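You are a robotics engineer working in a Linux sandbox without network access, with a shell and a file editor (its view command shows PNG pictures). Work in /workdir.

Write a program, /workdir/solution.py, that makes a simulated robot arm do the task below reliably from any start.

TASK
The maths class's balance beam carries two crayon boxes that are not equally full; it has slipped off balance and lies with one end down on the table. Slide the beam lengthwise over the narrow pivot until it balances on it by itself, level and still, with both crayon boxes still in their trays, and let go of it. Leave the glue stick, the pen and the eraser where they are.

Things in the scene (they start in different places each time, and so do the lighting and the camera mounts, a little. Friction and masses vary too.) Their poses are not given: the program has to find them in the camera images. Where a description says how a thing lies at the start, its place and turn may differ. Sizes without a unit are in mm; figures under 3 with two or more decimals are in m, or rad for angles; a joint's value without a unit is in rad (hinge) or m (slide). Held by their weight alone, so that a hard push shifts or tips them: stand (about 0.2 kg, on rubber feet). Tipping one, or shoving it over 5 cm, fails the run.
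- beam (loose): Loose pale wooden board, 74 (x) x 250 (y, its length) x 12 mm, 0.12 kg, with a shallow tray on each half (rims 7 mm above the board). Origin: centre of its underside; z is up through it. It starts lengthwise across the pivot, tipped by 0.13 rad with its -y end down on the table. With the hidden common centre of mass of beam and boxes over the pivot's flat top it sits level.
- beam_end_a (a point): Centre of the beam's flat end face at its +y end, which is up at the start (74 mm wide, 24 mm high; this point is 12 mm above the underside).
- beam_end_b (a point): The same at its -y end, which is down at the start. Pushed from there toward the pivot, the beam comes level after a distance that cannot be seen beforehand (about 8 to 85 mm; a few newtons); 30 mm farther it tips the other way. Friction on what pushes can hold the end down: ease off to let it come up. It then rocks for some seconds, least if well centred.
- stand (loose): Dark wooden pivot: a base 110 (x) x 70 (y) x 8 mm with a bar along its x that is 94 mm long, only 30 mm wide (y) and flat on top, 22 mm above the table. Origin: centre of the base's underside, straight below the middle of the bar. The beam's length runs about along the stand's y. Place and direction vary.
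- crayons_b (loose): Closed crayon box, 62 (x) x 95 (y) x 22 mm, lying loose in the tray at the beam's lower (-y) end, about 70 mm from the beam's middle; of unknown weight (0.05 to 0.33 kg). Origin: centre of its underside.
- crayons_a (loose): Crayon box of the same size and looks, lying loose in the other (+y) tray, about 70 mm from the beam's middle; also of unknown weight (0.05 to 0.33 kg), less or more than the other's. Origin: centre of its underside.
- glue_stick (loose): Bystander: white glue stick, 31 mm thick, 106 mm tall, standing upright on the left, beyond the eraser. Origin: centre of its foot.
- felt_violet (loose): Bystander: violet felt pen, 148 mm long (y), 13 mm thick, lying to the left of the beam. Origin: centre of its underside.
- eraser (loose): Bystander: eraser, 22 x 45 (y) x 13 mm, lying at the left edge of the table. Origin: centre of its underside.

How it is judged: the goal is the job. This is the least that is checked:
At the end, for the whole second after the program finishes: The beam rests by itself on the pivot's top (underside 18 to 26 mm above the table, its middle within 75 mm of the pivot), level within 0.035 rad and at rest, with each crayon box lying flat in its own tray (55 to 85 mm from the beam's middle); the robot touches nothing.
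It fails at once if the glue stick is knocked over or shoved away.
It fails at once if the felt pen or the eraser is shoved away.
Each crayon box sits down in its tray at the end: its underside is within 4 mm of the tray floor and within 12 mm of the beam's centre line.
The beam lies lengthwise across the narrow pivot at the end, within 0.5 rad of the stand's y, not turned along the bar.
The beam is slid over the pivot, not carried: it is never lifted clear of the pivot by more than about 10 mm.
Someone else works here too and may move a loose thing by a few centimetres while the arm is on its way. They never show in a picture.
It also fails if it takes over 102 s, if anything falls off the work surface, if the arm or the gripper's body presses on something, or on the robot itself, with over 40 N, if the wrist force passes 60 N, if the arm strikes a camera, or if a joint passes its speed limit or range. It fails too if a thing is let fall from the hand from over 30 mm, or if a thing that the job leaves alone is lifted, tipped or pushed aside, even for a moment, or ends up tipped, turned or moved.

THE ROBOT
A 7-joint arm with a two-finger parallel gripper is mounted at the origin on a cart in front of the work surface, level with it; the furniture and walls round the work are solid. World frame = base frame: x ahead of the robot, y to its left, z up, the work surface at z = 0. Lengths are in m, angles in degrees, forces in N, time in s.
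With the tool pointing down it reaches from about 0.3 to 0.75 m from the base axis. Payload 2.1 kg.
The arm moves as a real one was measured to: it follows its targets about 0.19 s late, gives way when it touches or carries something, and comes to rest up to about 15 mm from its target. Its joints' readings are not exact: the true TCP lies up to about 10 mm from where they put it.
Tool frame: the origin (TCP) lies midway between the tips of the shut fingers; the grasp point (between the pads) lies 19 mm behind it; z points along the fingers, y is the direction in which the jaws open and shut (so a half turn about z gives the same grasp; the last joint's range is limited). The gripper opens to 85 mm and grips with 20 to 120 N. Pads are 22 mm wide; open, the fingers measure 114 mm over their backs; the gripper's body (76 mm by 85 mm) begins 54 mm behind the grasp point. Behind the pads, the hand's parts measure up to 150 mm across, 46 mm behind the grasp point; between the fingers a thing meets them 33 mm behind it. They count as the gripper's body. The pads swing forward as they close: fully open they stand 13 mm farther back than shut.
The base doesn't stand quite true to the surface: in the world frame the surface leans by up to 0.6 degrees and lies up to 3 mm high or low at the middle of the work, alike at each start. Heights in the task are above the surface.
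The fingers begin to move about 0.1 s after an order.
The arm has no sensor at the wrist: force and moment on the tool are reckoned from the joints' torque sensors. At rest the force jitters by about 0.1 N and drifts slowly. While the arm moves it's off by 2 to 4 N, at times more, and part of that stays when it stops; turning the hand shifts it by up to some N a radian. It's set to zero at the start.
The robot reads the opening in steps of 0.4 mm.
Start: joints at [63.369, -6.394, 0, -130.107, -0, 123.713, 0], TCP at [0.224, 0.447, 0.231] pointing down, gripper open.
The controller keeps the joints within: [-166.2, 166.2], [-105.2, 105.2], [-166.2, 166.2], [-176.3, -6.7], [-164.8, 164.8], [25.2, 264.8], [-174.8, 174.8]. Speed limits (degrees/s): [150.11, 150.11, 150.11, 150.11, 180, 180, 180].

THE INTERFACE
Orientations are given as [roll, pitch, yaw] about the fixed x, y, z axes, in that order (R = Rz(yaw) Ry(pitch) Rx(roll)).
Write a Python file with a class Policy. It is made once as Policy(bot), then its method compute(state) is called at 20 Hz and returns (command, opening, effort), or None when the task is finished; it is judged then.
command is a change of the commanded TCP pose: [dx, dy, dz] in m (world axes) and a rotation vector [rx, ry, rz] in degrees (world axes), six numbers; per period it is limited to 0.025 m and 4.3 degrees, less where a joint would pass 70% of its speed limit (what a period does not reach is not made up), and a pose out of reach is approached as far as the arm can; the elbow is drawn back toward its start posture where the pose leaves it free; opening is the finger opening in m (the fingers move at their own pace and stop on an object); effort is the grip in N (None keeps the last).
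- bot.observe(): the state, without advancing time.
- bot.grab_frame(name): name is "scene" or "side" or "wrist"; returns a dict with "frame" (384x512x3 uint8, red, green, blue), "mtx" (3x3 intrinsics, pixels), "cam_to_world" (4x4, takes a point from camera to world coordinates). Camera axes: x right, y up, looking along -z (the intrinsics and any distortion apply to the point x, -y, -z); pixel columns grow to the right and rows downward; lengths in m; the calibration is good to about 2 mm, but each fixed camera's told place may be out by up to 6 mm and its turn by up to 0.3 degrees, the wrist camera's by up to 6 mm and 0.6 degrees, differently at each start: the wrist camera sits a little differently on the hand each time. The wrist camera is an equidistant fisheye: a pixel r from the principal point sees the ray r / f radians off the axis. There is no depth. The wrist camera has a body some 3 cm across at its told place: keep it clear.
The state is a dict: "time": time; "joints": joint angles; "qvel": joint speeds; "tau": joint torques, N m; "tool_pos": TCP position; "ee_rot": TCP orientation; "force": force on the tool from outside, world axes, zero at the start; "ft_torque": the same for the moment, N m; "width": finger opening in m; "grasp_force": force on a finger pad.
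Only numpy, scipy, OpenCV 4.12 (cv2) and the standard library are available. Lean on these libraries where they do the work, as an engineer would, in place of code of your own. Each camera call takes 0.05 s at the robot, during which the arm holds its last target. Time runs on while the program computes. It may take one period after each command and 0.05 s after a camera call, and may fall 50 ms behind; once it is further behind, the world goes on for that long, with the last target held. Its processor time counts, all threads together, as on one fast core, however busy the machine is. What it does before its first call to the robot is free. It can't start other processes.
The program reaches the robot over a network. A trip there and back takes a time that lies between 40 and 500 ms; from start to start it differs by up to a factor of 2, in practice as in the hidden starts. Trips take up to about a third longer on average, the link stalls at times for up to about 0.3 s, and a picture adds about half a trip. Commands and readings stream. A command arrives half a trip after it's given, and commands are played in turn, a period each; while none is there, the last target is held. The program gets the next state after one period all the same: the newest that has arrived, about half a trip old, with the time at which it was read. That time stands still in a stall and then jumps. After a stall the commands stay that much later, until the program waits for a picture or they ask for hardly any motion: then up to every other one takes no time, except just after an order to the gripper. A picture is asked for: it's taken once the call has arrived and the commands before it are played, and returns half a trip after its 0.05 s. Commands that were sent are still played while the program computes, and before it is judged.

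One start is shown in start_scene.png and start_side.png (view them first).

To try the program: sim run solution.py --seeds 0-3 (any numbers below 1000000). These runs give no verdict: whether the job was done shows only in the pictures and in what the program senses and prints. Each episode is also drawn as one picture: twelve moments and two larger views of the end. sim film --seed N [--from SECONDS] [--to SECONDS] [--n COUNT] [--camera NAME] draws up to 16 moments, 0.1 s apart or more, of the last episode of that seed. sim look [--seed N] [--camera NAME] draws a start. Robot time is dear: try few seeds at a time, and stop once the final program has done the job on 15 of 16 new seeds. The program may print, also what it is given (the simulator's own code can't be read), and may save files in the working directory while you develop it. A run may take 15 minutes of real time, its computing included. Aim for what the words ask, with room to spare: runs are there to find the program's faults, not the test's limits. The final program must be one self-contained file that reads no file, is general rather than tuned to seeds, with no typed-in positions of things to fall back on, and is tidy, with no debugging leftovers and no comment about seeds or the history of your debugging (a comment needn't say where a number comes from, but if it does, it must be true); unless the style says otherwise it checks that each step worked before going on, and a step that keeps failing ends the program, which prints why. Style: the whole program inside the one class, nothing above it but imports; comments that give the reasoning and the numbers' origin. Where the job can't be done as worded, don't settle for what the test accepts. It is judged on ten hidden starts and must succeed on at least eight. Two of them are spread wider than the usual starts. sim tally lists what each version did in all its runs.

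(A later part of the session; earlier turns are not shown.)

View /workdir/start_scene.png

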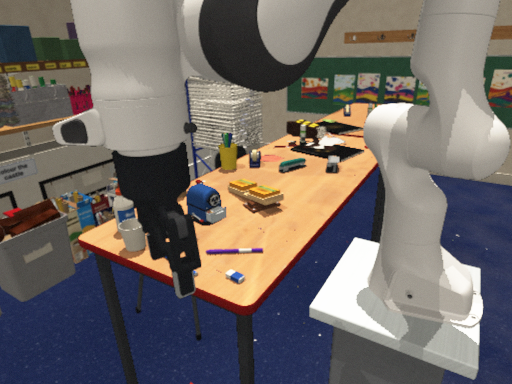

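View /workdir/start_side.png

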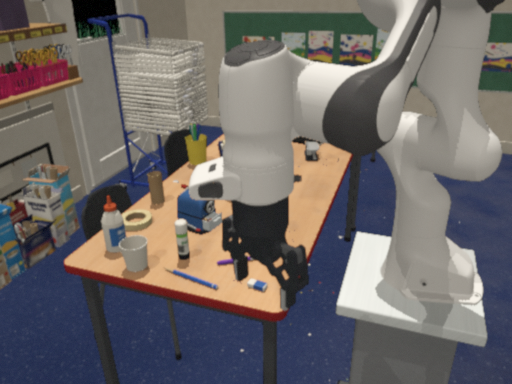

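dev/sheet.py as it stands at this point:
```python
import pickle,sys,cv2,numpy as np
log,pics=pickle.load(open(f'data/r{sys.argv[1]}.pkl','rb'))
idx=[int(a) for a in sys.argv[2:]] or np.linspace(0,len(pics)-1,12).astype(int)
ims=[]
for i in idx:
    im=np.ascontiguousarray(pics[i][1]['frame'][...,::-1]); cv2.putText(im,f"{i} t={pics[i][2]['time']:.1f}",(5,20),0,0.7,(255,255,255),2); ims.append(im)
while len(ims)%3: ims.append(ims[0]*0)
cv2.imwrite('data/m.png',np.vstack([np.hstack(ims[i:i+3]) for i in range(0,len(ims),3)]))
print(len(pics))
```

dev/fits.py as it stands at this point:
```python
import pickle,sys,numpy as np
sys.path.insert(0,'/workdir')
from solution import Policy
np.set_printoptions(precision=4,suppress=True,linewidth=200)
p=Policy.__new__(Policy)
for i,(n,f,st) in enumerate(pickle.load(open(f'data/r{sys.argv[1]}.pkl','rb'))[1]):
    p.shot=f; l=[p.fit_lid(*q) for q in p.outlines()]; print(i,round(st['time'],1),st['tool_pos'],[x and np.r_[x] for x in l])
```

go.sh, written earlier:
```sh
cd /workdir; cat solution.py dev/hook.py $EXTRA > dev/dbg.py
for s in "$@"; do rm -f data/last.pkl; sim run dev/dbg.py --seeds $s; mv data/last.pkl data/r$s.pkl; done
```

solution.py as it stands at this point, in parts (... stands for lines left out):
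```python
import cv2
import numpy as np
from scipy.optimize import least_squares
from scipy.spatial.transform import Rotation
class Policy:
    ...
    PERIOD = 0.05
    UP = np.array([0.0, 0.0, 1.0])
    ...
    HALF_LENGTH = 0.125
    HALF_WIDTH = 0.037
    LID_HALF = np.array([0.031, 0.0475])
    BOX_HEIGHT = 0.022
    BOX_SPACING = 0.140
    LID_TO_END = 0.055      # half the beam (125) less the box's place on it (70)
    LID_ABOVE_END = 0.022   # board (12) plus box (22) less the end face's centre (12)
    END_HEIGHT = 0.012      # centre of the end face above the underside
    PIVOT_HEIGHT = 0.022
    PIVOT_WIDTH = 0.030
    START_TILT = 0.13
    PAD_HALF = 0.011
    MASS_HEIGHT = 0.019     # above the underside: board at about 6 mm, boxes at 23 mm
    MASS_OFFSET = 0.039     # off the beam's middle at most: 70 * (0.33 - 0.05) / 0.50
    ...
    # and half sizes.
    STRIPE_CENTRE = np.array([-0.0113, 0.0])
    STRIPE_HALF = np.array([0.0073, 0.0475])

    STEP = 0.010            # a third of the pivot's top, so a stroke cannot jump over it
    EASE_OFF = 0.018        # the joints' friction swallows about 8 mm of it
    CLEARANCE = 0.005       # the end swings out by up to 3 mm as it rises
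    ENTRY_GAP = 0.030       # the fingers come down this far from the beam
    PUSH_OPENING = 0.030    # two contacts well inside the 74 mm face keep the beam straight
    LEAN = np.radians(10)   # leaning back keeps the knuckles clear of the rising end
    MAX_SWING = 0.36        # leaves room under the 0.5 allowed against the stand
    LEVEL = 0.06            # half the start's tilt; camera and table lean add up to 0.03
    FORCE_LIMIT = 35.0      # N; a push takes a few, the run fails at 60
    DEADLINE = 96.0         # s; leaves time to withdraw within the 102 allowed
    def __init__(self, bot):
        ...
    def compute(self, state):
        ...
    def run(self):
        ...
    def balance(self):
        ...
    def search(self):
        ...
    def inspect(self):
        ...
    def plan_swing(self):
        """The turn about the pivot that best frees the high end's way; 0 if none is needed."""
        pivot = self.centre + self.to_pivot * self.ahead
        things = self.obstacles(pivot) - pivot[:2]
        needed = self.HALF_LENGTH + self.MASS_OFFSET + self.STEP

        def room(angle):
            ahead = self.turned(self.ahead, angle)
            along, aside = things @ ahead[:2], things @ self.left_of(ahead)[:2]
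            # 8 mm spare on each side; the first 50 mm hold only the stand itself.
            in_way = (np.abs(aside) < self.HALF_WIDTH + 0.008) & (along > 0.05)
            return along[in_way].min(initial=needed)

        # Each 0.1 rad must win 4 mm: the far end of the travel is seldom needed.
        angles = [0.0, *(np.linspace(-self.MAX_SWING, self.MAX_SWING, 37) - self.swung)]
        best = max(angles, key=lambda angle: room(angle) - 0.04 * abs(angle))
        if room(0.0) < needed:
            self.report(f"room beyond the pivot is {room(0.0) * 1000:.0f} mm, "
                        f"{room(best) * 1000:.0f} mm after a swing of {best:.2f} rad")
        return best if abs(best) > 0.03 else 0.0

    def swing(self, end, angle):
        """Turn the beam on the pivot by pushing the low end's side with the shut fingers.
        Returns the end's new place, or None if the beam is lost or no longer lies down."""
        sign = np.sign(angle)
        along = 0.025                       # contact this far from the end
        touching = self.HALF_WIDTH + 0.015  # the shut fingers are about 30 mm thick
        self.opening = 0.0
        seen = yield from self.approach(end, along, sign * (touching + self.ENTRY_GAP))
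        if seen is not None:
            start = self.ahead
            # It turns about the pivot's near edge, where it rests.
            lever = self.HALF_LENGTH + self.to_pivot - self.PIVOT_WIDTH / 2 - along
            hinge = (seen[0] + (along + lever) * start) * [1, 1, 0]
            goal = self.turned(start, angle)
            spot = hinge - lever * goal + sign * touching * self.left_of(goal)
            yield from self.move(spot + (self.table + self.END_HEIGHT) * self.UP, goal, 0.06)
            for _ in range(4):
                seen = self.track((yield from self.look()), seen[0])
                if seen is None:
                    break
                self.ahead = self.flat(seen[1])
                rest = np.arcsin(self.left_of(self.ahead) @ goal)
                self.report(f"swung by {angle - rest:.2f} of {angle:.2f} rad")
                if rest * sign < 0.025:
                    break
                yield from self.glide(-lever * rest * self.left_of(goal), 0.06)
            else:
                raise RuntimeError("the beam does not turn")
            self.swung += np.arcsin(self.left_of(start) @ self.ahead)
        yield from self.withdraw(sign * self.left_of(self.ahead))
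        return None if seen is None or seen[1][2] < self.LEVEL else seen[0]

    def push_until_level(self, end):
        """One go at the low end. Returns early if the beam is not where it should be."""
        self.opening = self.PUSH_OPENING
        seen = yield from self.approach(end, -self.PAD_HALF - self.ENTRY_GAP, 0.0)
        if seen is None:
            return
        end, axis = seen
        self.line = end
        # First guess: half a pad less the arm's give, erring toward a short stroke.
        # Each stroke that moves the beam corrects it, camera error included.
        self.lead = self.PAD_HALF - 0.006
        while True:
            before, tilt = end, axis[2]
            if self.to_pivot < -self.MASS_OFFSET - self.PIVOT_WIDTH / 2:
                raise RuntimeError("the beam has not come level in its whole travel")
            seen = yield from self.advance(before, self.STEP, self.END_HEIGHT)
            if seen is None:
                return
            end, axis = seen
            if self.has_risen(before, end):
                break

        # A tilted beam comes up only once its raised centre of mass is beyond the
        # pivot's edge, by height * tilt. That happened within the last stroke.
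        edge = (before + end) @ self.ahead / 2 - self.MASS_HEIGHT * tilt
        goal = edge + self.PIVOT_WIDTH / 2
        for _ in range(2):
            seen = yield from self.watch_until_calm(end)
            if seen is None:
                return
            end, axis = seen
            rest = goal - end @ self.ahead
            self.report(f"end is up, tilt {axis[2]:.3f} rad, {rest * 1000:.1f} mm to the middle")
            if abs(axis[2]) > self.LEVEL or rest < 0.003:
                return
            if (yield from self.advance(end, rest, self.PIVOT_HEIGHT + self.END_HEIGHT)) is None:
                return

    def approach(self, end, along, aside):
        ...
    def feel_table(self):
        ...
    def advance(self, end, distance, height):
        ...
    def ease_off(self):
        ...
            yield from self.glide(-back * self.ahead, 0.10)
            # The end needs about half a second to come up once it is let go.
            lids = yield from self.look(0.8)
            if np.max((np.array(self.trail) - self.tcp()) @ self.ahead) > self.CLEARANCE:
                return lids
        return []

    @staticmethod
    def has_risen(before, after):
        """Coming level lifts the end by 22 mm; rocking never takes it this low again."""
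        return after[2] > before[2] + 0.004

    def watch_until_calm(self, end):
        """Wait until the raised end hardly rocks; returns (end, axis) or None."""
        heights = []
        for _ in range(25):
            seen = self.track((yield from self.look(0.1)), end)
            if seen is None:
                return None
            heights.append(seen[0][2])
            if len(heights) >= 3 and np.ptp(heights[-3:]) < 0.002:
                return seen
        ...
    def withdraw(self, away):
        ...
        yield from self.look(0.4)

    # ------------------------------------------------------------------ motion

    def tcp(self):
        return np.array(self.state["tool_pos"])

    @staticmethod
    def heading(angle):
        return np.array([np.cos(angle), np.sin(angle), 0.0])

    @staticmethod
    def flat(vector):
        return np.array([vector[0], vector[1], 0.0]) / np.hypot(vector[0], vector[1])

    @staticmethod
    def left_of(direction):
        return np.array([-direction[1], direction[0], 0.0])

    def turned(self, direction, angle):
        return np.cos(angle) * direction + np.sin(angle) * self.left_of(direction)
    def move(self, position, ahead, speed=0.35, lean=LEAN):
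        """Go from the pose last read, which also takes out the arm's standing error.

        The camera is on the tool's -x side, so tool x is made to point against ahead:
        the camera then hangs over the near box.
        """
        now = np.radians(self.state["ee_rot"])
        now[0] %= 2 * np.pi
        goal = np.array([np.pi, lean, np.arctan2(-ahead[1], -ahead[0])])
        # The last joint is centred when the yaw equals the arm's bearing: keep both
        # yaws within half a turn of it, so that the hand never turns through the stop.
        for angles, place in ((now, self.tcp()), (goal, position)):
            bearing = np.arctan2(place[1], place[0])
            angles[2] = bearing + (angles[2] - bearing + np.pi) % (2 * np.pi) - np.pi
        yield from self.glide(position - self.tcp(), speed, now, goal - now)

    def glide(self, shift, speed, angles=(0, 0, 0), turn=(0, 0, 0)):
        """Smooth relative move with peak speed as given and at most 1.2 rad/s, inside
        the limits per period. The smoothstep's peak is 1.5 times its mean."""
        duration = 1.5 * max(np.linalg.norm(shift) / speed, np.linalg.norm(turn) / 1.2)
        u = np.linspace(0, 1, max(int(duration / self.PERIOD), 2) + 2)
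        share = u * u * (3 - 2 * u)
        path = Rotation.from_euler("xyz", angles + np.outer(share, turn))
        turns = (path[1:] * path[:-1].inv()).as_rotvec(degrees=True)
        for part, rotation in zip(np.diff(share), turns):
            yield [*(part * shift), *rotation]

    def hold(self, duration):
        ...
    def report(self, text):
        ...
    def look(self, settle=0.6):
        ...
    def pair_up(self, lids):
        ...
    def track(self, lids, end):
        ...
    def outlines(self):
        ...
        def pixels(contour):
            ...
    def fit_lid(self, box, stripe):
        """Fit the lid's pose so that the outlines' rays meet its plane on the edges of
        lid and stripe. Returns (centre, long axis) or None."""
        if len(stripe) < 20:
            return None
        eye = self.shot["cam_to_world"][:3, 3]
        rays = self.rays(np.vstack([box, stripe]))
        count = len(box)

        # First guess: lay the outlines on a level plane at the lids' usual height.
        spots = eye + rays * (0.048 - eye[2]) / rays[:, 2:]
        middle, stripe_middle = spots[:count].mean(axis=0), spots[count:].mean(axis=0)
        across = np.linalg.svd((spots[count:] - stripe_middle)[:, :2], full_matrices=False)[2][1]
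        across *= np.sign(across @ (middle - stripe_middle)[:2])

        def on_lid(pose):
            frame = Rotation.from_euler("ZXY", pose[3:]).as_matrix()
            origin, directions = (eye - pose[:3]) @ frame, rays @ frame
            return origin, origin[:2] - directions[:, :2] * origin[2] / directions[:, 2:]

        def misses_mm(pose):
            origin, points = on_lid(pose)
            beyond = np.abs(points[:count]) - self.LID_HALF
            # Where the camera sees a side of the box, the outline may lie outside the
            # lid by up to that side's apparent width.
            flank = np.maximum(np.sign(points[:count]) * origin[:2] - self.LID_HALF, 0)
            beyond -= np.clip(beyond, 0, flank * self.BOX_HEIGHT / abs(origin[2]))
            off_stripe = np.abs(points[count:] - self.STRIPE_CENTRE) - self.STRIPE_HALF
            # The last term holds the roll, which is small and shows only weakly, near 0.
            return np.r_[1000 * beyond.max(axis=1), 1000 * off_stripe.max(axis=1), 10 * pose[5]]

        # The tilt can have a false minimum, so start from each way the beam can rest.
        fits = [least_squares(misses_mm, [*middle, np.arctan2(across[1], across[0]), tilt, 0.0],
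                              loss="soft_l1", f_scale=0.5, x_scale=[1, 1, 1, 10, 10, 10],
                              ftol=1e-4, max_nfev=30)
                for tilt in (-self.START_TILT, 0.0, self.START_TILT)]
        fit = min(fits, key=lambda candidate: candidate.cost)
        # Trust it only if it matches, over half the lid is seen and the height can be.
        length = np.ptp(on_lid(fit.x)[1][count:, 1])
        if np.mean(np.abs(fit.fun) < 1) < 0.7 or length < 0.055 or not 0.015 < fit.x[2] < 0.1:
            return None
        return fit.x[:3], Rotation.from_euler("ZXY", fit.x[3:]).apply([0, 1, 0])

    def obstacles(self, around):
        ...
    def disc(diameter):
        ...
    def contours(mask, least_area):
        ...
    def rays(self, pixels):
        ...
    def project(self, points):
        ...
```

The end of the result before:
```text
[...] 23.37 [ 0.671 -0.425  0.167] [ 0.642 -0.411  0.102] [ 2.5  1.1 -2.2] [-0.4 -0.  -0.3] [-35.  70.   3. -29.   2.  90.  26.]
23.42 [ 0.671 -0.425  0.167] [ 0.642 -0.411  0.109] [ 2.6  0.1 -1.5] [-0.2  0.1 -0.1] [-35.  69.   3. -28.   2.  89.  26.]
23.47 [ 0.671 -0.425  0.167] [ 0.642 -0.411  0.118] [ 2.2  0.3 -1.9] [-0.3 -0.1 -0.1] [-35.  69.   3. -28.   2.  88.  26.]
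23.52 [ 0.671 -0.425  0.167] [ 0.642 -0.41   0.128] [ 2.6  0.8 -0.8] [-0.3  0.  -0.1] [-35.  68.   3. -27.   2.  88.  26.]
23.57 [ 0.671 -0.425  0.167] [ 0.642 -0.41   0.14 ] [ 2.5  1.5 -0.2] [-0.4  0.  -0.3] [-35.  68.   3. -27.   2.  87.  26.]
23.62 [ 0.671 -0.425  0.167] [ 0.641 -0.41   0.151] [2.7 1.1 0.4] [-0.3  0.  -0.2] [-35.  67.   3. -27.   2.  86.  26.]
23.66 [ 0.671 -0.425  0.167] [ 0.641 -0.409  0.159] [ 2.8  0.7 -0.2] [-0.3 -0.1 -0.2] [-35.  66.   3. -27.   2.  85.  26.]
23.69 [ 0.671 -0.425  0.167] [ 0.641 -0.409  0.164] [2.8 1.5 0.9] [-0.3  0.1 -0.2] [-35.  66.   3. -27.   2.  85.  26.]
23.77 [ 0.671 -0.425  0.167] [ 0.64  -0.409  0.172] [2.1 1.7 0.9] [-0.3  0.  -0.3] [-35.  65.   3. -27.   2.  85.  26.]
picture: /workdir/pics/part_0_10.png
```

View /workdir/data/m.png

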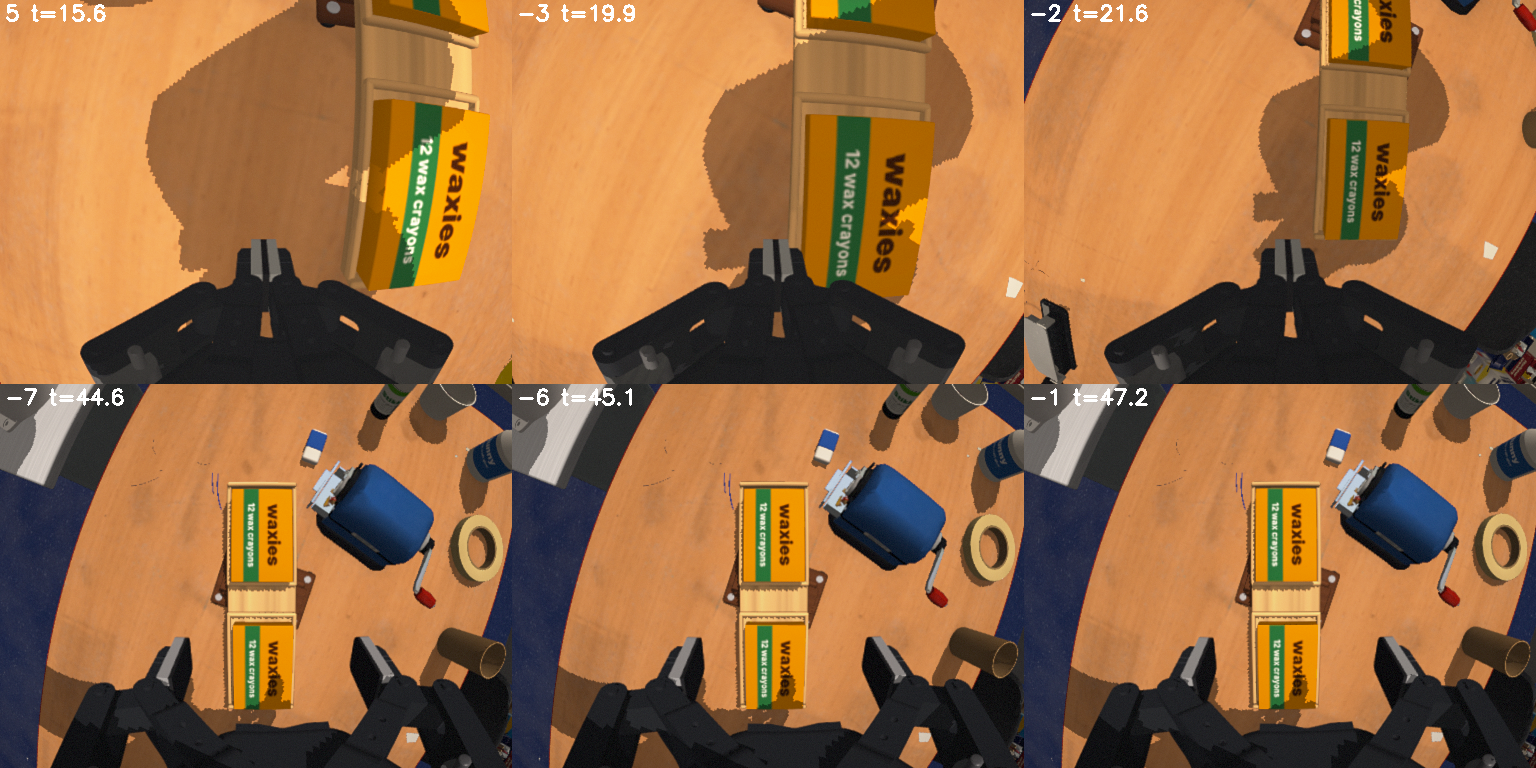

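```bash
cd /workdir; python3 - <<'E'
import cv2,numpy as np,pickle,sys
from scipy.spatial.transform import Rotation as R
np.set_printoptions(precision=3,suppress=True,linewidth=200)
def fk(q):
    q=np.radians(q);T=np.eye(4);out=[]
    for (a,d,al),t in zip([(0,.333,0),(0,0,-90),(0,.316,90),(.0825,0,90),(-.0825,.384,-90),(0,0,90),(.088,0,90)],q):
        A=np.eye(4);A[:3,:3]=R.from_euler('XZ',[np.radians(al),t]).as_matrix();A[:3,3]=R.from_euler('X',np.radians(al)).apply([a,0,d]);T=T@A;out.append(T)
    return out
for s in (10,5,2):
  log=pickle.load(open(f'data/r{s}.pkl','rb'))[0]
  st=log[150][0];o=fk(st['joints']);print(np.linalg.inv(o[-1])@np.r_[st['tool_pos'],1],np.linalg.norm(o[5][:3,3]-[0,0,.333]),st['joints'])
  C=np.array([c for _,c in log])
  for k in range(0,len(log),4):
    st=log[k][0]
    if 4<st['time']<24 and abs(st['qvel'][3])>8:
      seg=C[max(0,k-25):k+1]; a=np.linspace(0,1,6)[:,None,None]; seg=(seg[1:]*a+seg[:-1]*(1-a)).reshape(-1,3); d=st['tool_pos']-seg; d=d[np.argmin(np.linalg.norm(d,axis=1))]
      print(s,round(st['time'],1),st['tool_pos'],(d*1000).round(),st['qvel'].round(),st['joints'][3].round())
sys.path.insert(0,'.')
import solution
ls=solution.least_squares
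def spy(*a,**k):
    r=ls(*a,**k);print(r.x,r.cost,np.mean(abs(r.fun)<1),r.nfev);return r
solution.least_squares=spy
p=solution.Policy.__new__(solution.Policy)
for i in (17,18,19):
  p.shot=pickle.load(open('data/r2.pkl','rb'))[1][i][1];print([p.fit_lid(*q) for q in p.outlines()])
E
python3 dev/sheet.py 2 17 18 19
```

View /workdir/data/m.png

```text
[-0.   -0.    0.28  1.  ] 0.5876157732676561 [-36.631  31.903  -3.925 -97.558  10.221 119.809  34.518]
10 4.8 [ 0.483 -0.226  0.277] [-1.  0. -0.] [ -5.  12.  -0.  10.  17.  -3. -15.] -121.0
10 5.0 [ 0.507 -0.239  0.257] [-0.  1.  1.] [-18.  55.  -0.  50.  33. -17. -42.] -113.0
10 5.2 [ 0.528 -0.26   0.229] [-5. -5. -4.] [ -6.  27.   3.  23.  13. -10. -15.] -106.0
10 5.4 [ 0.547 -0.264  0.215] [-3.  1. -3.] [-19.  39.  11.  48.  14. -24. -18.] -98.0
10 5.5 [ 0.557 -0.272  0.207] [-3. -1. -3.] [-14.  29.   9.  32.   5. -11.  -9.] -94.0
10 7.4 [ 0.558 -0.294  0.186] [-0. -1.  2.] [-11.   4.  -0. -11.  -5.  16. -12.] -91.0
10 7.6 [ 0.539 -0.324  0.157] [-0. -3.  1.] [-14.   8.  -0. -14.  -5.  25. -17.] -94.0
10 7.8 [ 0.517 -0.356  0.121] [-0. -2.  1.] [-12.   9.  -0.  -9.  -3.  21. -15.] -96.0
10 16.8 [ 0.523 -0.378  0.021] [-1.  3.  5.] [ 2.  6.  2. 12. -4. -7. -6.] -97.0
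10 17.0 [ 0.534 -0.376  0.022] [-1.  4.  4.] [ 3.  8.  1. 14. -4. -8. -7.] -94.0
10 17.2 [ 0.546 -0.375  0.023] [-1.  3.  4.] [ 3.  8.  1. 15. -4. -8. -8.] -91.0
10 17.4 [ 0.556 -0.374  0.023] [-1.  3.  4.] [ 3.  8.  1. 15. -3. -8. -7.] -88.0
10 17.6 [ 0.565 -0.374  0.024] [-1.  3.  4.] [ 3.  8.  0. 14. -2. -8. -6.] -86.0
10 17.8 [ 0.575 -0.373  0.024] [-0.  2.  3.] [ 2.  6.  0. 11. -1. -6. -5.] -83.0
10 22.1 [ 0.582 -0.385  0.107] [-0. -1.  4.] [  3.  23.   0.  41.   0. -22.   0.] -76.0
10 22.3 [ 0.599 -0.384  0.095] [ 1.  4. -3.] [  5.  51.  -0.  65.   0. -46.   1.] -64.0
10 22.5 [ 0.593 -0.369  0.043] [ -8.  20. -55.] [  2.  46.   1.  84.  -4. -51.   1.] -52.0
10 22.7 [ 0.629 -0.394  0.069] [ -5.   4. -21.] [-0. 12. -0. 51.  0. -8.  0.] -38.0
10 22.9 [ 0.641 -0.405  0.097] [ 2. -5.  9.] [-0.  5.  0. 14. -0. -4.  0.] -32.0
10 23.3 [ 0.642 -0.411  0.096] [-5. -9. 10.] [-1. -0.  1.  9. -0. -7.  0.] -30.0
[-0.   -0.    0.28  1.  ] 0.6649175068701598 [-42.342  40.647  -3.94  -71.825   8.024 102.919  28.675]
5 5.3 [ 0.475 -0.259  0.252] [-9. -1. -1.] [-16.  21.   0.  10.  12.   5. -29.] -119.0
5 5.5 [ 0.476 -0.289  0.227] [-10.  -0.  -1.] [-18.  30.   0.  18.  15.   4. -34.] -116.0
5 5.7 [ 0.478 -0.326  0.198] [-12.  -1.  -0.] [-19.  35.   0.  26.  14.   0. -34.] -112.0
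5 5.9 [ 0.481 -0.365  0.168] [-11.  -3.   0.] [-22.  37.   6.  32.   9.   0. -28.] -106.0
5 6.1 [ 0.487 -0.401  0.14 ] [-9. -2.  0.] [-21.  36.   8.  36.   4.  -7. -21.] -100.0
5 6.3 [ 0.49  -0.431  0.114] [-9. -1. -0.] [-17.  31.   8.  36.   0. -11. -13.] -92.0
5 6.5 [ 0.493 -0.452  0.096] [-7.  0. -0.] [-12.  22.   7.  27.   0.  -9.  -7.] -86.0
5 6.7 [ 0.497 -0.462  0.087] [-4.  1. -1.] [-6.  9.  5. 12. -0. -3. -1.] -82.0
5 7.8 [ 0.505 -0.469  0.092] [2. 2. 3.] [-5.  4.  3. 11. -2. -6. -0.] -79.0
5 8.0 [ 0.505 -0.473  0.102] [ 1.  2. -0.] [ -3.  -1.   2.  14.  -2. -16.   0.] -77.0
5 8.2 [ 0.508 -0.475  0.134] [ 4.  0. -1.] [ -2. -10.   2.  17.  -3. -26.   2.] -74.0
5 8.4 [ 0.509 -0.476  0.178] [ 5. -0. -0.] [ -2.  -9.   3.  10.  -2. -16.   2.] -71.0
5 9.5 [ 0.508 -0.469  0.188] [ 5.  1. -2.] [ -0. -12.   6. -25.   0.   7.   4.] -71.0
5 9.7 [ 0.505 -0.434  0.18 ] [11.  3. -8.] [  9. -40.   8. -69.   0.  32.  11.] -81.0
5 9.9 [ 0.496 -0.372  0.18 ] [19.  5. -3.] [ 12. -45.   7. -69.   0.  22.  14.] -96.0
5 10.1 [ 0.478 -0.326  0.179] [14.  4. -0.] [  3. -21.   1. -30.  -0.   9.   3.] -106.0
5 12.7 [ 0.467 -0.338  0.169] [ 1. -1.  0.] [-5. 17. -3. 11. -1.  8. -6.] -108.0
5 12.9 [ 0.47  -0.368  0.15 ] [-3. -2. -0.] [ -8.  32.  -3.  28.  -1.   5. -11.] -105.0
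5 13.1 [ 0.479 -0.411  0.119] [-5. -0. -0.] [-8. 35. -1. 36. -1. -0. -9.] -97.0
5 13.3 [ 0.487 -0.441  0.097] [-4.  1. -2.] [-5. 25. -0. 27. -1. -0. -4.] -91.0
5 13.5 [ 0.493 -0.454  0.085] [-2.  2. -4.] [-0.  7.  0.  9. -1.  0.  0.] -87.0
5 22.0 [ 0.5   -0.446  0.016] [ 4.  1. -4.] [  0.  -6.   2. -11.  -0.   2.  -0.] -85.0
5 22.1 [ 0.497 -0.437  0.016] [ 4.  1. -4.] [  0.  -8.   2. -14.  -0.   6.   0.] -88.0
5 22.4 [ 0.494 -0.426  0.016] [ 4.  1. -3.] [  1.  -7.   1. -14.  -0.   6.   0.] -90.0
5 22.6 [ 0.492 -0.42   0.016] [ 3.  1. -3.] [ 1. -5.  0. -9.  0.  4.  0.] -93.0
[-0.   -0.    0.28  1.  ] 0.5129778383548514 [ -36.682   20.664   -5.353 -116.261   13.122  128.189   39.11 ]
2 4.7 [ 0.485 -0.224  0.269] [-0.  3. -2.] [-15.  28.  -0.  17.  46.  -8. -32.] -120.0
2 4.9 [ 0.501 -0.24   0.233] [-3.  2. -4.] [-23.  57.  -0.  40.  40. -14. -38.] -114.0
2 5.1 [ 0.514 -0.262  0.196] [-9. -5. -6.] [-9. 22.  7. 17.  6. -3. -5.] -108.0
2 6.9 [ 0.514 -0.269  0.188] [ 2. -1.  0.] [-11.   0.   0. -12.  -3.  12. -11.] -106.0
2 7.1 [ 0.492 -0.294  0.163] [ 1. -2.  2.] [-15.   5.   0. -19.  -3.  25. -18.] -110.0
2 7.3 [ 0.466 -0.321  0.13 ] [ 1. -1.  2.] [-14.   8.   0. -15.  -2.  24. -17.] -113.0
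2 15.4 [ 0.459 -0.351  0.029] [0. 3. 5.] [ 0.  6.  3. 11. -5. -7. -5.] -115.0
2 15.6 [ 0.471 -0.351  0.028] [0. 3. 5.] [ 2.  8.  2. 14. -4. -8. -7.] -112.0
2 15.8 [ 0.482 -0.351  0.027] [0. 3. 4.] [ 3.  8.  1. 14. -4. -8. -7.] -109.0
2 16.0 [ 0.493 -0.352  0.027] [0. 2. 5.] [ 3.  8.  0. 14. -4. -8. -7.] -106.0
2 16.2 [ 0.503 -0.353  0.027] [0. 1. 5.] [ 3.  7.  0. 12. -3. -7. -6.] -104.0
2 16.4 [ 0.511 -0.353  0.027] [0. 1. 5.] [ 2.  5.  0.  9. -2. -5. -4.] -102.0
2 21.2 [ 0.537 -0.37   0.105] [ 1. -2.  6.] [  4.  33.   0.  52.  -0. -19.   0.] -92.0
2 21.4 [ 0.569 -0.383  0.097] [ 1. -2.  7.] [  4.  38.  -0.  56.   0. -18.   1.] -81.0
2 21.6 [ 0.589 -0.392  0.084] [-1. -2. -1.] [ 0. 13. -0. 16.  0. -4.  0.] -73.0
[ 0.546 -0.265  0.054  0.368  0.058 -0.013] 7.931350406700494 1.0 15
[ 0.546 -0.265  0.054  0.368  0.058 -0.013] 7.931350411789045 1.0 11
[ 0.546 -0.265  0.054  0.368  0.058 -0.013] 7.931350410840191 1.0 13
[(array([ 0.546, -0.265,  0.054]), array([-0.359,  0.931,  0.058]))]
[ 0.546 -0.262  0.058  0.367 -0.012  0.003] 11.040442905976205 1.0 11
[ 0.546 -0.262  0.058  0.367 -0.012  0.003] 11.040442697060499 1.0 12
[ 0.546 -0.262  0.058  0.367 -0.012  0.003] 11.04044266345021 1.0 13
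[(array([ 0.546, -0.262,  0.058]), array([-0.359,  0.933, -0.012]))]
[ 0.533 -0.235  0.188  0.379  0.366 -0.   ] 0.0 1.0 13
[ 0.546 -0.262  0.059  0.367 -0.019  0.006] 9.646383641231111 1.0 13
[ 0.546 -0.262  0.059  0.367 -0.019  0.006] 9.646383646264182 1.0 13
[None]
28
```

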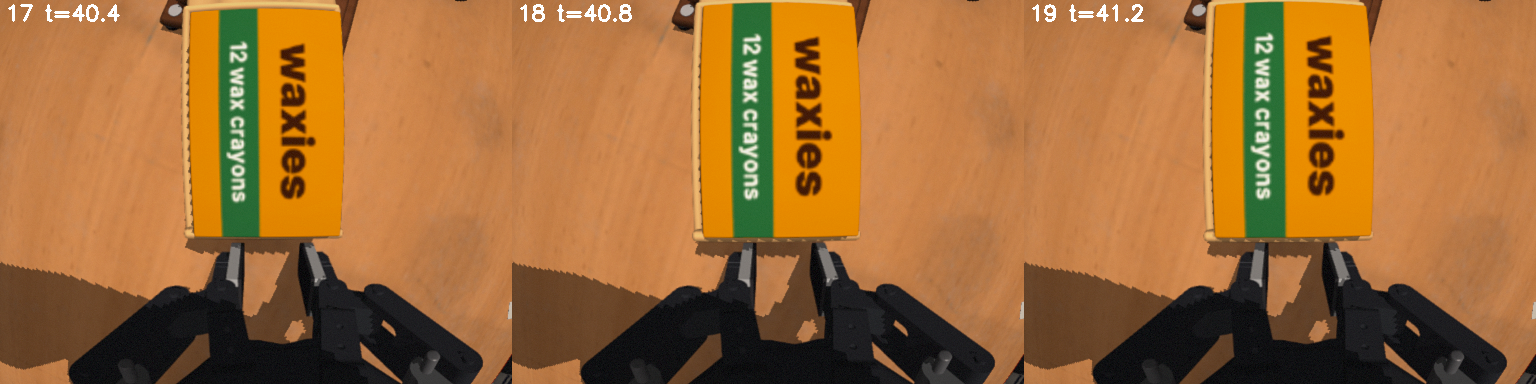

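```bash
cd /workdir; python3 - <<'E'
s=open('solution.py').read()
def rep(a,b):
    global s
    assert s.count(a)==1,a
    s=s.replace(a,b)
rep('''        fit = min(fits, key=lambda candidate: candidate.cost)
        # Trust it only if it matches, over half the lid is seen and the height can be.
        length = np.ptp(on_lid(fit.x)[1][count:, 1])
        if np.mean(np.abs(fit.fun) < 1) < 0.7 or length < 0.055 or not 0.015 < fit.x[2] < 0.1:
            return None
''','''        # Trust a fit only if it matches, shows over half the lid and has a possible height.
        fits = [fit for fit in fits if np.mean(np.abs(fit.fun) < 1) > 0.7
                and np.ptp(on_lid(fit.x)[1][count:, 1]) > 0.055 and 0.015 < fit.x[2] < 0.1]
        if not fits:
            return None
        fit = min(fits, key=lambda candidate: candidate.cost)
''')
rep('''        goal = np.array([np.pi, lean, np.arctan2(-ahead[1], -ahead[0])])
''','''        goal = np.array([np.pi, lean, np.arctan2(-ahead[1], -ahead[0])])
        # The arm is straight at 0.72 m, and near that the lagging elbow lets the hand
        # dip by centimetres. Far out, lean less (or forward) and go slowly.
        while self.stretch(position, goal) > 0.675 and goal[1] > -self.LEAN:
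            goal[1] -= np.radians(0.5)
        if max(self.stretch(self.tcp(), now), self.stretch(position, goal)) > 0.62:
            speed = min(speed, 0.13)
''')
rep('''    def glide(''','''    @staticmethod
    def stretch(position, angles):
        """Distance from shoulder to wrist. The shoulder is 0.333 above the base, the wrist
        0.28 behind the TCP and 0.088 off the tool's axis (checked against the readings)."""
        tool = Rotation.from_euler("xyz", angles).apply([0, 0, 1])
        span = position - 0.28 * tool - [0, 0, 0.333]
        return np.hypot(span @ tool, np.linalg.norm(np.cross(span, tool)) - 0.088)

    def glide(''')
rep('''        pivot = self.centre + self.to_pivot * self.ahead
        things = self.obstacles(pivot) - pivot[:2]
        needed = self.HALF_LENGTH + self.MASS_OFFSET + self.STEP
''','''        # The beam turns about the pivot's near edge, where it rests.
        hinge = self.centre + (self.to_pivot - self.PIVOT_WIDTH / 2) * self.ahead
        things = self.obstacles(hinge) - hinge[:2]
        needed = self.HALF_LENGTH + self.MASS_OFFSET + self.PIVOT_WIDTH / 2 + self.STEP
''')
rep("the first 50 mm hold only the stand itself","the first 65 mm hold only the stand itself")
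rep("(along > 0.05)","(along > 0.065)")
rep("            # It turns about the pivot's near edge, where it rests.\n","")
rep("room beyond the pivot is","room beyond the pivot's edge is")
rep("ENTRY_GAP = 0.030 ","ENTRY_GAP = 0.025 ")
rep('''            if seen is None:
                return None
            heights''','''            if seen is None:
                self.report("lost sight of the raised end")
                return None
            heights''')
open('solution.py','w').write(s)
E
bash dev/go.sh 10 22 42 39
```

```text
seed 10: ran (54.83 s, 0.82 s of it while the program computed)
  peaks (forces smoothed over 0.04 s; joint_speed as a share of its limit): {'wrist_N': 8.2, 'joint_speed': 0.45}
  printed:
      4.2 s  beam found at [ 0.569 -0.278  0.043], axis [-0.164  0.977  0.138]
      6.6 s  room beyond the pivot's edge is 110 mm, 144 mm after a swing of 0.32 rad
     13.9 s  table felt at z = 6.8 mm
     18.2 s  swung by 0.25 of 0.32 rad
     19.6 s  swung by 0.32 of 0.32 rad
     28.6 s  stroke: moved 1.8 mm, 2.0 mm aside, tilt 0.105 rad
     31.2 s  stroke: moved 8.1 mm, 3.7 mm aside, tilt 0.108 rad
     33.9 s  stroke: moved 11.5 mm, 5.5 mm aside, tilt 0.113 rad
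     36.5 s  stroke: moved 9.1 mm, 7.8 mm aside, tilt 0.122 rad
     39.1 s  stroke: moved 9.9 mm, 9.6 mm aside, tilt 0.131 rad
     41.8 s  stroke: moved 10.2 mm, 9.9 mm aside, tilt -0.014 rad
     43.3 s  end is up, tilt -0.013 rad, 7.4 mm to the middle
     46.1 s  stroke: moved 9.9 mm, 11.3 mm aside, tilt -0.022 rad
     47.4 s  end is up, tilt -0.021 rad, -2.4 mm to the middle
     53.4 s  balanced and still, tilt reads 0.016 rad
seed 10 drawn, picture: /workdir/pics/film_11_10.png
1 run
seed 22: ran (52.1 s, 0.97 s of it while the program computed)
  peaks (forces smoothed over 0.04 s; joint_speed as a share of its limit): {'wrist_N': 7.23, 'joint_speed': 0.5}
  printed:
      4.2 s  beam found at [ 0.462 -0.387  0.042], axis [-0.696  0.704  0.141]
     15.4 s  table felt at z = 6.8 mm
     20.3 s  stroke: moved 5.8 mm, -0.2 mm aside, tilt 0.125 rad
     23.0 s  stroke: moved 6.7 mm, 0.5 mm aside, tilt 0.131 rad
     25.7 s  stroke: moved 10.5 mm, 1.8 mm aside, tilt 0.144 rad
     28.4 s  stroke: moved 9.6 mm, 2.0 mm aside, tilt 0.152 rad
     31.2 s  stroke: moved 8.9 mm, 2.2 mm aside, tilt 0.160 rad
     33.8 s  stroke: moved 9.4 mm, 2.5 mm aside, tilt 0.176 rad
     36.5 s  stroke: moved 8.9 mm, 2.5 mm aside, tilt 0.081 rad
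     39.5 s  end is up, tilt -0.012 rad, 6.4 mm to the middle
     42.4 s  stroke: moved 9.8 mm, 3.0 mm aside, tilt -0.013 rad
     43.8 s  end is up, tilt -0.014 rad, -3.4 mm to the middle
     50.5 s  balanced and still, tilt reads 0.001 rad
seed 22 drawn, picture: /workdir/pics/film_12_22.png
1 run
seed 42: ran (44.93 s, 0.99 s of it while the program computed)
  peaks (forces smoothed over 0.04 s; joint_speed as a share of its limit): {'wrist_N': 8.8, 'joint_speed': 0.4}
  printed:
      4.2 s  beam found at [ 0.547 -0.274  0.044], axis [-0.736  0.662  0.146]
     15.4 s  table felt at z = 7.4 mm
     19.9 s  stroke: moved 6.4 mm, 0.2 mm aside, tilt 0.120 rad
     22.5 s  stroke: moved 6.8 mm, 1.4 mm aside, tilt 0.126 rad
     25.1 s  stroke: moved 9.7 mm, 2.1 mm aside, tilt 0.133 rad
     27.7 s  stroke: moved 10.4 mm, 2.4 mm aside, tilt -0.011 rad
     30.4 s  end is up, tilt -0.018 rad, 7.2 mm to the middle
     33.2 s  stroke: moved 9.4 mm, 3.8 mm aside, tilt -0.013 rad
     34.4 s  end is up, tilt -0.013 rad, -2.2 mm to the middle
     43.4 s  balanced and still, tilt reads 0.020 rad
seed 42 drawn, picture: /workdir/pics/film_13_42.png
1 run
seed 39: ran (57.63 s, 1.62 s of it while the program computed)
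  peaks (forces smoothed over 0.04 s; joint_speed as a share of its limit): {'wrist_N': 7.09, 'joint_speed': 0.28}
  printed:
      4.3 s  beam found at [ 0.586 -0.27   0.045], axis [-0.294  0.945  0.143]
      8.1 s  room beyond the pivot's edge is 110 mm, 189 mm after a swing of 0.28 rad
     16.4 s  table felt at z = 7.1 mm
     20.8 s  swung by 0.26 of 0.28 rad
     30.5 s  stroke: moved 7.6 mm, 2.4 mm aside, tilt 0.110 rad
     33.5 s  stroke: moved 8.1 mm, 3.8 mm aside, tilt 0.115 rad
     36.3 s  stroke: moved 11.5 mm, 5.6 mm aside, tilt 0.125 rad
     39.2 s  stroke: moved 9.3 mm, 7.2 mm aside, tilt 0.138 rad
     41.9 s  stroke: moved 9.4 mm, 8.1 mm aside, tilt 0.038 rad
     44.8 s  end is up, tilt -0.025 rad, 6.9 mm to the middle
     47.7 s  stroke: moved 8.7 mm, 9.0 mm aside, tilt -0.025 rad
     49.3 s  end is up, tilt -0.026 rad, -1.8 mm to the middle
     56.1 s  balanced and still, tilt reads 0.001 rad
seed 39 drawn, picture: /workdir/pics/film_14_39.png
1 run
```

```bash
cd /workdir; python3 - <<'E'
import cv2,numpy as np,pickle
rows=[]
np.set_printoptions(precision=1,suppress=True,linewidth=200)
for s in (10,39,42):
    log,pics=pickle.load(open(f'data/r{s}.pkl','rb'))
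    k=[i for i,p in enumerate(pics) if p[2]['tool_pos'][2]<0.05]
    rows.append(np.hstack([pics[i][1]['frame'][...,::-1] for i in (2,k[-1],-1)]))
    for i in k: print(s,round(pics[i][2]['time'],1),pics[i][2]['tool_pos']*1000,pics[i][2]['ee_rot'],pics[i][2]['joints'][3].round())
    print([round(p[2]['time'],1) for p in pics])
cv2.imwrite('data/m.png',np.vstack(rows))
E
python3 dev/fits.py 42 | tail -16
```

View /workdir/data/m.png

```text
10 11.1 [ 504.9 -379.9   25. ] [-179.8   10.   -80. ] -99.0
10 15.4 [ 506.8 -381.6   13.5] [-179.5    9.5  -80. ] -99.0
10 18.2 [ 577.4 -373.4   23.9] [-179.6    9.1  -63.8] -82.0
10 19.6 [ 586.4 -369.2   23.2] [-179.7    9.   -63. ] -80.0
10 25.6 [ 654.2 -409.4   22.4] [180.   -2.3 -63. ] -67.0
10 28.6 [ 648.7 -389.1   15.9] [-179.7   -4.1  -63.5] -77.0
10 31.2 [ 637.8 -382.9   16.4] [178.8   0.5 -62.9] -73.0
10 33.9 [ 634.6 -369.7   16.5] [179.9   3.5 -63. ] -73.0
10 36.5 [ 630.5 -360.8   16.5] [180.    6.4 -63.1] -71.0
10 39.1 [ 625.7 -351.7   16.6] [180.    8.5 -63. ] -71.0
10 41.8 [ 621.  -342.7   16.7] [180.  10. -63.] -72.0
10 42.1 [ 621.  -342.8   16.7] [180.  10. -63.] -72.0
10 42.5 [ 621.  -342.7   16.7] [180.  10. -63.] -72.0
10 42.9 [ 621.  -342.7   16.7] [180.  10. -63.] -72.0
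10 43.3 [ 621.  -342.7   16.7] [180.  10. -63.] -72.0
10 46.1 [ 616.8 -335.5   39. ] [-179.9   10.3  -62.8] -75.0
10 46.5 [ 616.8 -335.5   39. ] [-179.9   10.3  -62.8] -75.0
10 47.0 [ 616.8 -335.5   39. ] [-179.9   10.3  -62.8] -75.0
10 47.4 [ 616.8 -335.5   39. ] [-179.9   10.3  -62.8] -75.0
[4.2, 6.1, 6.6, 8.7, 11.1, 15.4, 18.2, 19.6, 21.2, 23.2, 25.6, 28.6, 31.2, 33.9, 36.5, 39.1, 41.8, 42.1, 42.5, 42.9, 43.3, 46.1, 46.5, 47.0, 47.4, 48.9, 52.0, 52.5, 52.9, 53.4]
39 13.9 [ 535.5 -376.7   22.1] [179.9  10.  -73.1] -92.0
39 17.9 [ 538.2 -378.8   15.5] [-179.6    9.4  -72.8] -92.0
39 20.8 [ 599.  -361.5   23.8] [-179.5    9.3  -57.6] -77.0
39 27.3 [ 672.7 -389.6   22.3] [-180.    -3.8  -59.2] -68.0
39 30.5 [ 665.6 -369.7   16.4] [-179.7   -5.6  -59.6] -77.0
39 33.5 [ 654.1 -364.2   16.7] [178.7  -0.5 -59.2] -73.0
39 36.3 [ 650.3 -351.    16.8] [179.9   2.4 -59.3] -73.0
39 39.2 [ 645.4 -342.3   16.8] [180.    5.  -59.3] -72.0
39 41.9 [ 640.1 -333.7   17. ] [180.    7.  -59.2] -72.0
39 42.4 [ 640.1 -333.7   17. ] [180.    7.  -59.2] -72.0
39 43.1 [ 640.1 -333.7   17. ] [180.    7.  -59.2] -72.0
39 43.6 [ 640.1 -333.7   17. ] [180.    7.  -59.2] -72.0
39 44.2 [ 640.1 -333.7   17. ] [180.    7.  -59.2] -72.0
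39 44.8 [ 640.1 -333.7   17. ] [180.    7.  -59.2] -72.0
39 47.7 [ 636.1 -326.7   38.9] [-180.     9.6  -59.3] -70.0
39 48.2 [ 636.1 -326.7   38.9] [-180.     9.6  -59.3] -70.0
39 48.8 [ 636.1 -326.7   38.9] [-180.     9.6  -59.3] -70.0
39 49.3 [ 636.1 -326.7   38.9] [-180.     9.6  -59.3] -70.0
[4.3, 7.5, 8.1, 11.2, 13.9, 17.9, 20.8, 22.6, 24.8, 27.3, 30.5, 33.5, 36.3, 39.2, 41.9, 42.4, 43.1, 43.6, 44.2, 44.8, 47.7, 48.2, 48.8, 49.3, 51.0, 54.3, 54.9, 55.5, 56.1]
42 12.8 [ 661.  -372.5   22.4] [179.9   0.6 -41.7] -68.0
42 16.8 [ 666.6 -375.8   14.6] [-180.    -0.2  -41.6] -66.0
42 19.9 [ 644.  -353.8   22. ] [-179.3   -1.8  -41.1] -82.0
42 22.5 [ 636.  -350.3   16.8] [179.5   5.4 -41.3] -72.0
42 25.1 [ 627.6 -344.1   17.2] [179.4   6.9 -41.5] -73.0
42 27.7 [ 620.3 -337.3   17.1] [179.4   9.4 -41.6] -72.0
42 28.0 [ 620.3 -337.3   17.1] [179.4   9.4 -41.6] -72.0
42 28.4 [ 620.3 -337.3   17.1] [179.4   9.4 -41.6] -72.0
42 28.8 [ 620.3 -337.3   17.1] [179.4   9.4 -41.6] -72.0
42 29.2 [ 620.3 -337.3   17.1] [179.4   9.4 -41.6] -72.0
42 29.5 [ 620.3 -337.3   17.1] [179.4   9.4 -41.6] -72.0
42 30.0 [ 620.3 -337.3   17.1] [179.4   9.4 -41.6] -72.0
42 30.4 [ 620.3 -337.3   17.1] [179.4   9.4 -41.6] -72.0
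42 33.2 [ 615.9 -330.3   39.1] [-179.9   10.   -41.8] -74.0
42 33.6 [ 615.9 -330.3   39.1] [-179.9   10.   -41.8] -74.0
42 34.0 [ 615.9 -330.3   39.1] [-179.9   10.   -41.8] -74.0
42 34.4 [ 615.9 -330.3   39.1] [-179.9   10.   -41.8] -74.0
[4.2, 6.2, 6.7, 7.2, 10.4, 12.8, 16.8, 19.9, 22.5, 25.1, 27.7, 28.0, 28.4, 28.8, 29.2, 29.5, 30.0, 30.4, 33.2, 33.6, 34.0, 34.4, 35.9, 39.0, 39.6, 40.0, 40.4, 40.8, 41.2, 41.7, 42.1, 42.5, 43.0, 43.4]
18 33.2 [ 0.6159 -0.3303  0.0391] [array([ 0.5582, -0.2843,  0.0601, -0.7484,  0.6631, -0.0133])]
19 33.6 [ 0.6159 -0.3303  0.0391] [array([ 0.5582, -0.2843,  0.0601, -0.7482,  0.6633, -0.0126])]
20 34.0 [ 0.6159 -0.3303  0.0391] [array([ 0.5582, -0.2843,  0.0601, -0.7482,  0.6634, -0.0128])]
21 34.4 [ 0.6159 -0.3303  0.0391] [array([ 0.5582, -0.2843,  0.0601, -0.7481,  0.6634, -0.0132])]
22 35.9 [ 0.6366 -0.3468  0.1236] [array([ 0.5577, -0.2853,  0.0584, -0.7479,  0.6632, -0.0296])]
23 39.0 [ 0.5029 -0.2397  0.1976] [array([ 0.5597, -0.2896,  0.057 , -0.748 ,  0.6637, -0.0063]), array([ 0.4529, -0.1946,  0.0551, -0.7464,  0.6597, -0.0878])]
24 39.6 [ 0.5029 -0.2395  0.1975] [array([ 0.5595, -0.2894,  0.0578, -0.7483,  0.6633, -0.007 ]), array([ 0.4529, -0.1947,  0.0557, -0.7449,  0.6615, -0.0868])]
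25 40.0 [ 0.503  -0.2394  0.1975] [array([ 0.5595, -0.2894,  0.0574, -0.7491,  0.6623, -0.012 ]), array([ 0.4535, -0.1953,  0.0542, -0.7478,  0.6639, -0.    ])]
26 40.4 [ 0.503  -0.2394  0.1975] [array([ 0.5593, -0.2893,  0.0582, -0.7478,  0.664 , -0.0038]), array([ 0.4529, -0.1949,  0.0556, -0.7443,  0.6636, -0.0757])]
27 40.8 [ 0.503  -0.2393  0.1975] [array([ 0.5595, -0.2893,  0.0576, -0.7479,  0.6637, -0.0095]), array([ 0.4534, -0.1953,  0.0544, -0.7463,  0.6656, -0.0081])]
28 41.2 [ 0.5031 -0.2392  0.1975] [array([ 0.5595, -0.2893,  0.0575, -0.7482,  0.6634, -0.0091]), array([ 0.4535, -0.1953,  0.0538, -0.7464,  0.6654,  0.0095])]
29 41.7 [ 0.5031 -0.2391  0.1975] [array([ 0.5594, -0.2893,  0.0579, -0.7478,  0.6638, -0.0117]), array([ 0.4534, -0.1953,  0.0538, -0.7465,  0.6654,  0.0034])]
30 42.1 [ 0.5031 -0.2391  0.1975] [array([ 0.5595, -0.2894,  0.0574, -0.7497,  0.6615, -0.0187]), array([ 0.4534, -0.1952,  0.0539, -0.7464,  0.6655,  0.0019])]
31 42.5 [ 0.5032 -0.239   0.1975] [array([ 0.5595, -0.2894,  0.0574, -0.7483,  0.6631, -0.0188]), array([ 0.4535, -0.1953,  0.0544, -0.7469,  0.6649,  0.0041])]
32 43.0 [ 0.5032 -0.239   0.1975] [array([ 0.5595, -0.2894,  0.0574, -0.7472,  0.6643, -0.0194]), array([ 0.4536, -0.1953,  0.0544, -0.7483,  0.6633,  0.008 ])]
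33 43.4 [ 0.5032 -0.2389  0.1975] [array([ 0.5595, -0.2894,  0.0572, -0.7476,  0.6638, -0.0207]), array([ 0.4537, -0.1954,  0.0544, -0.749 ,  0.6625,  0.0066])]
```

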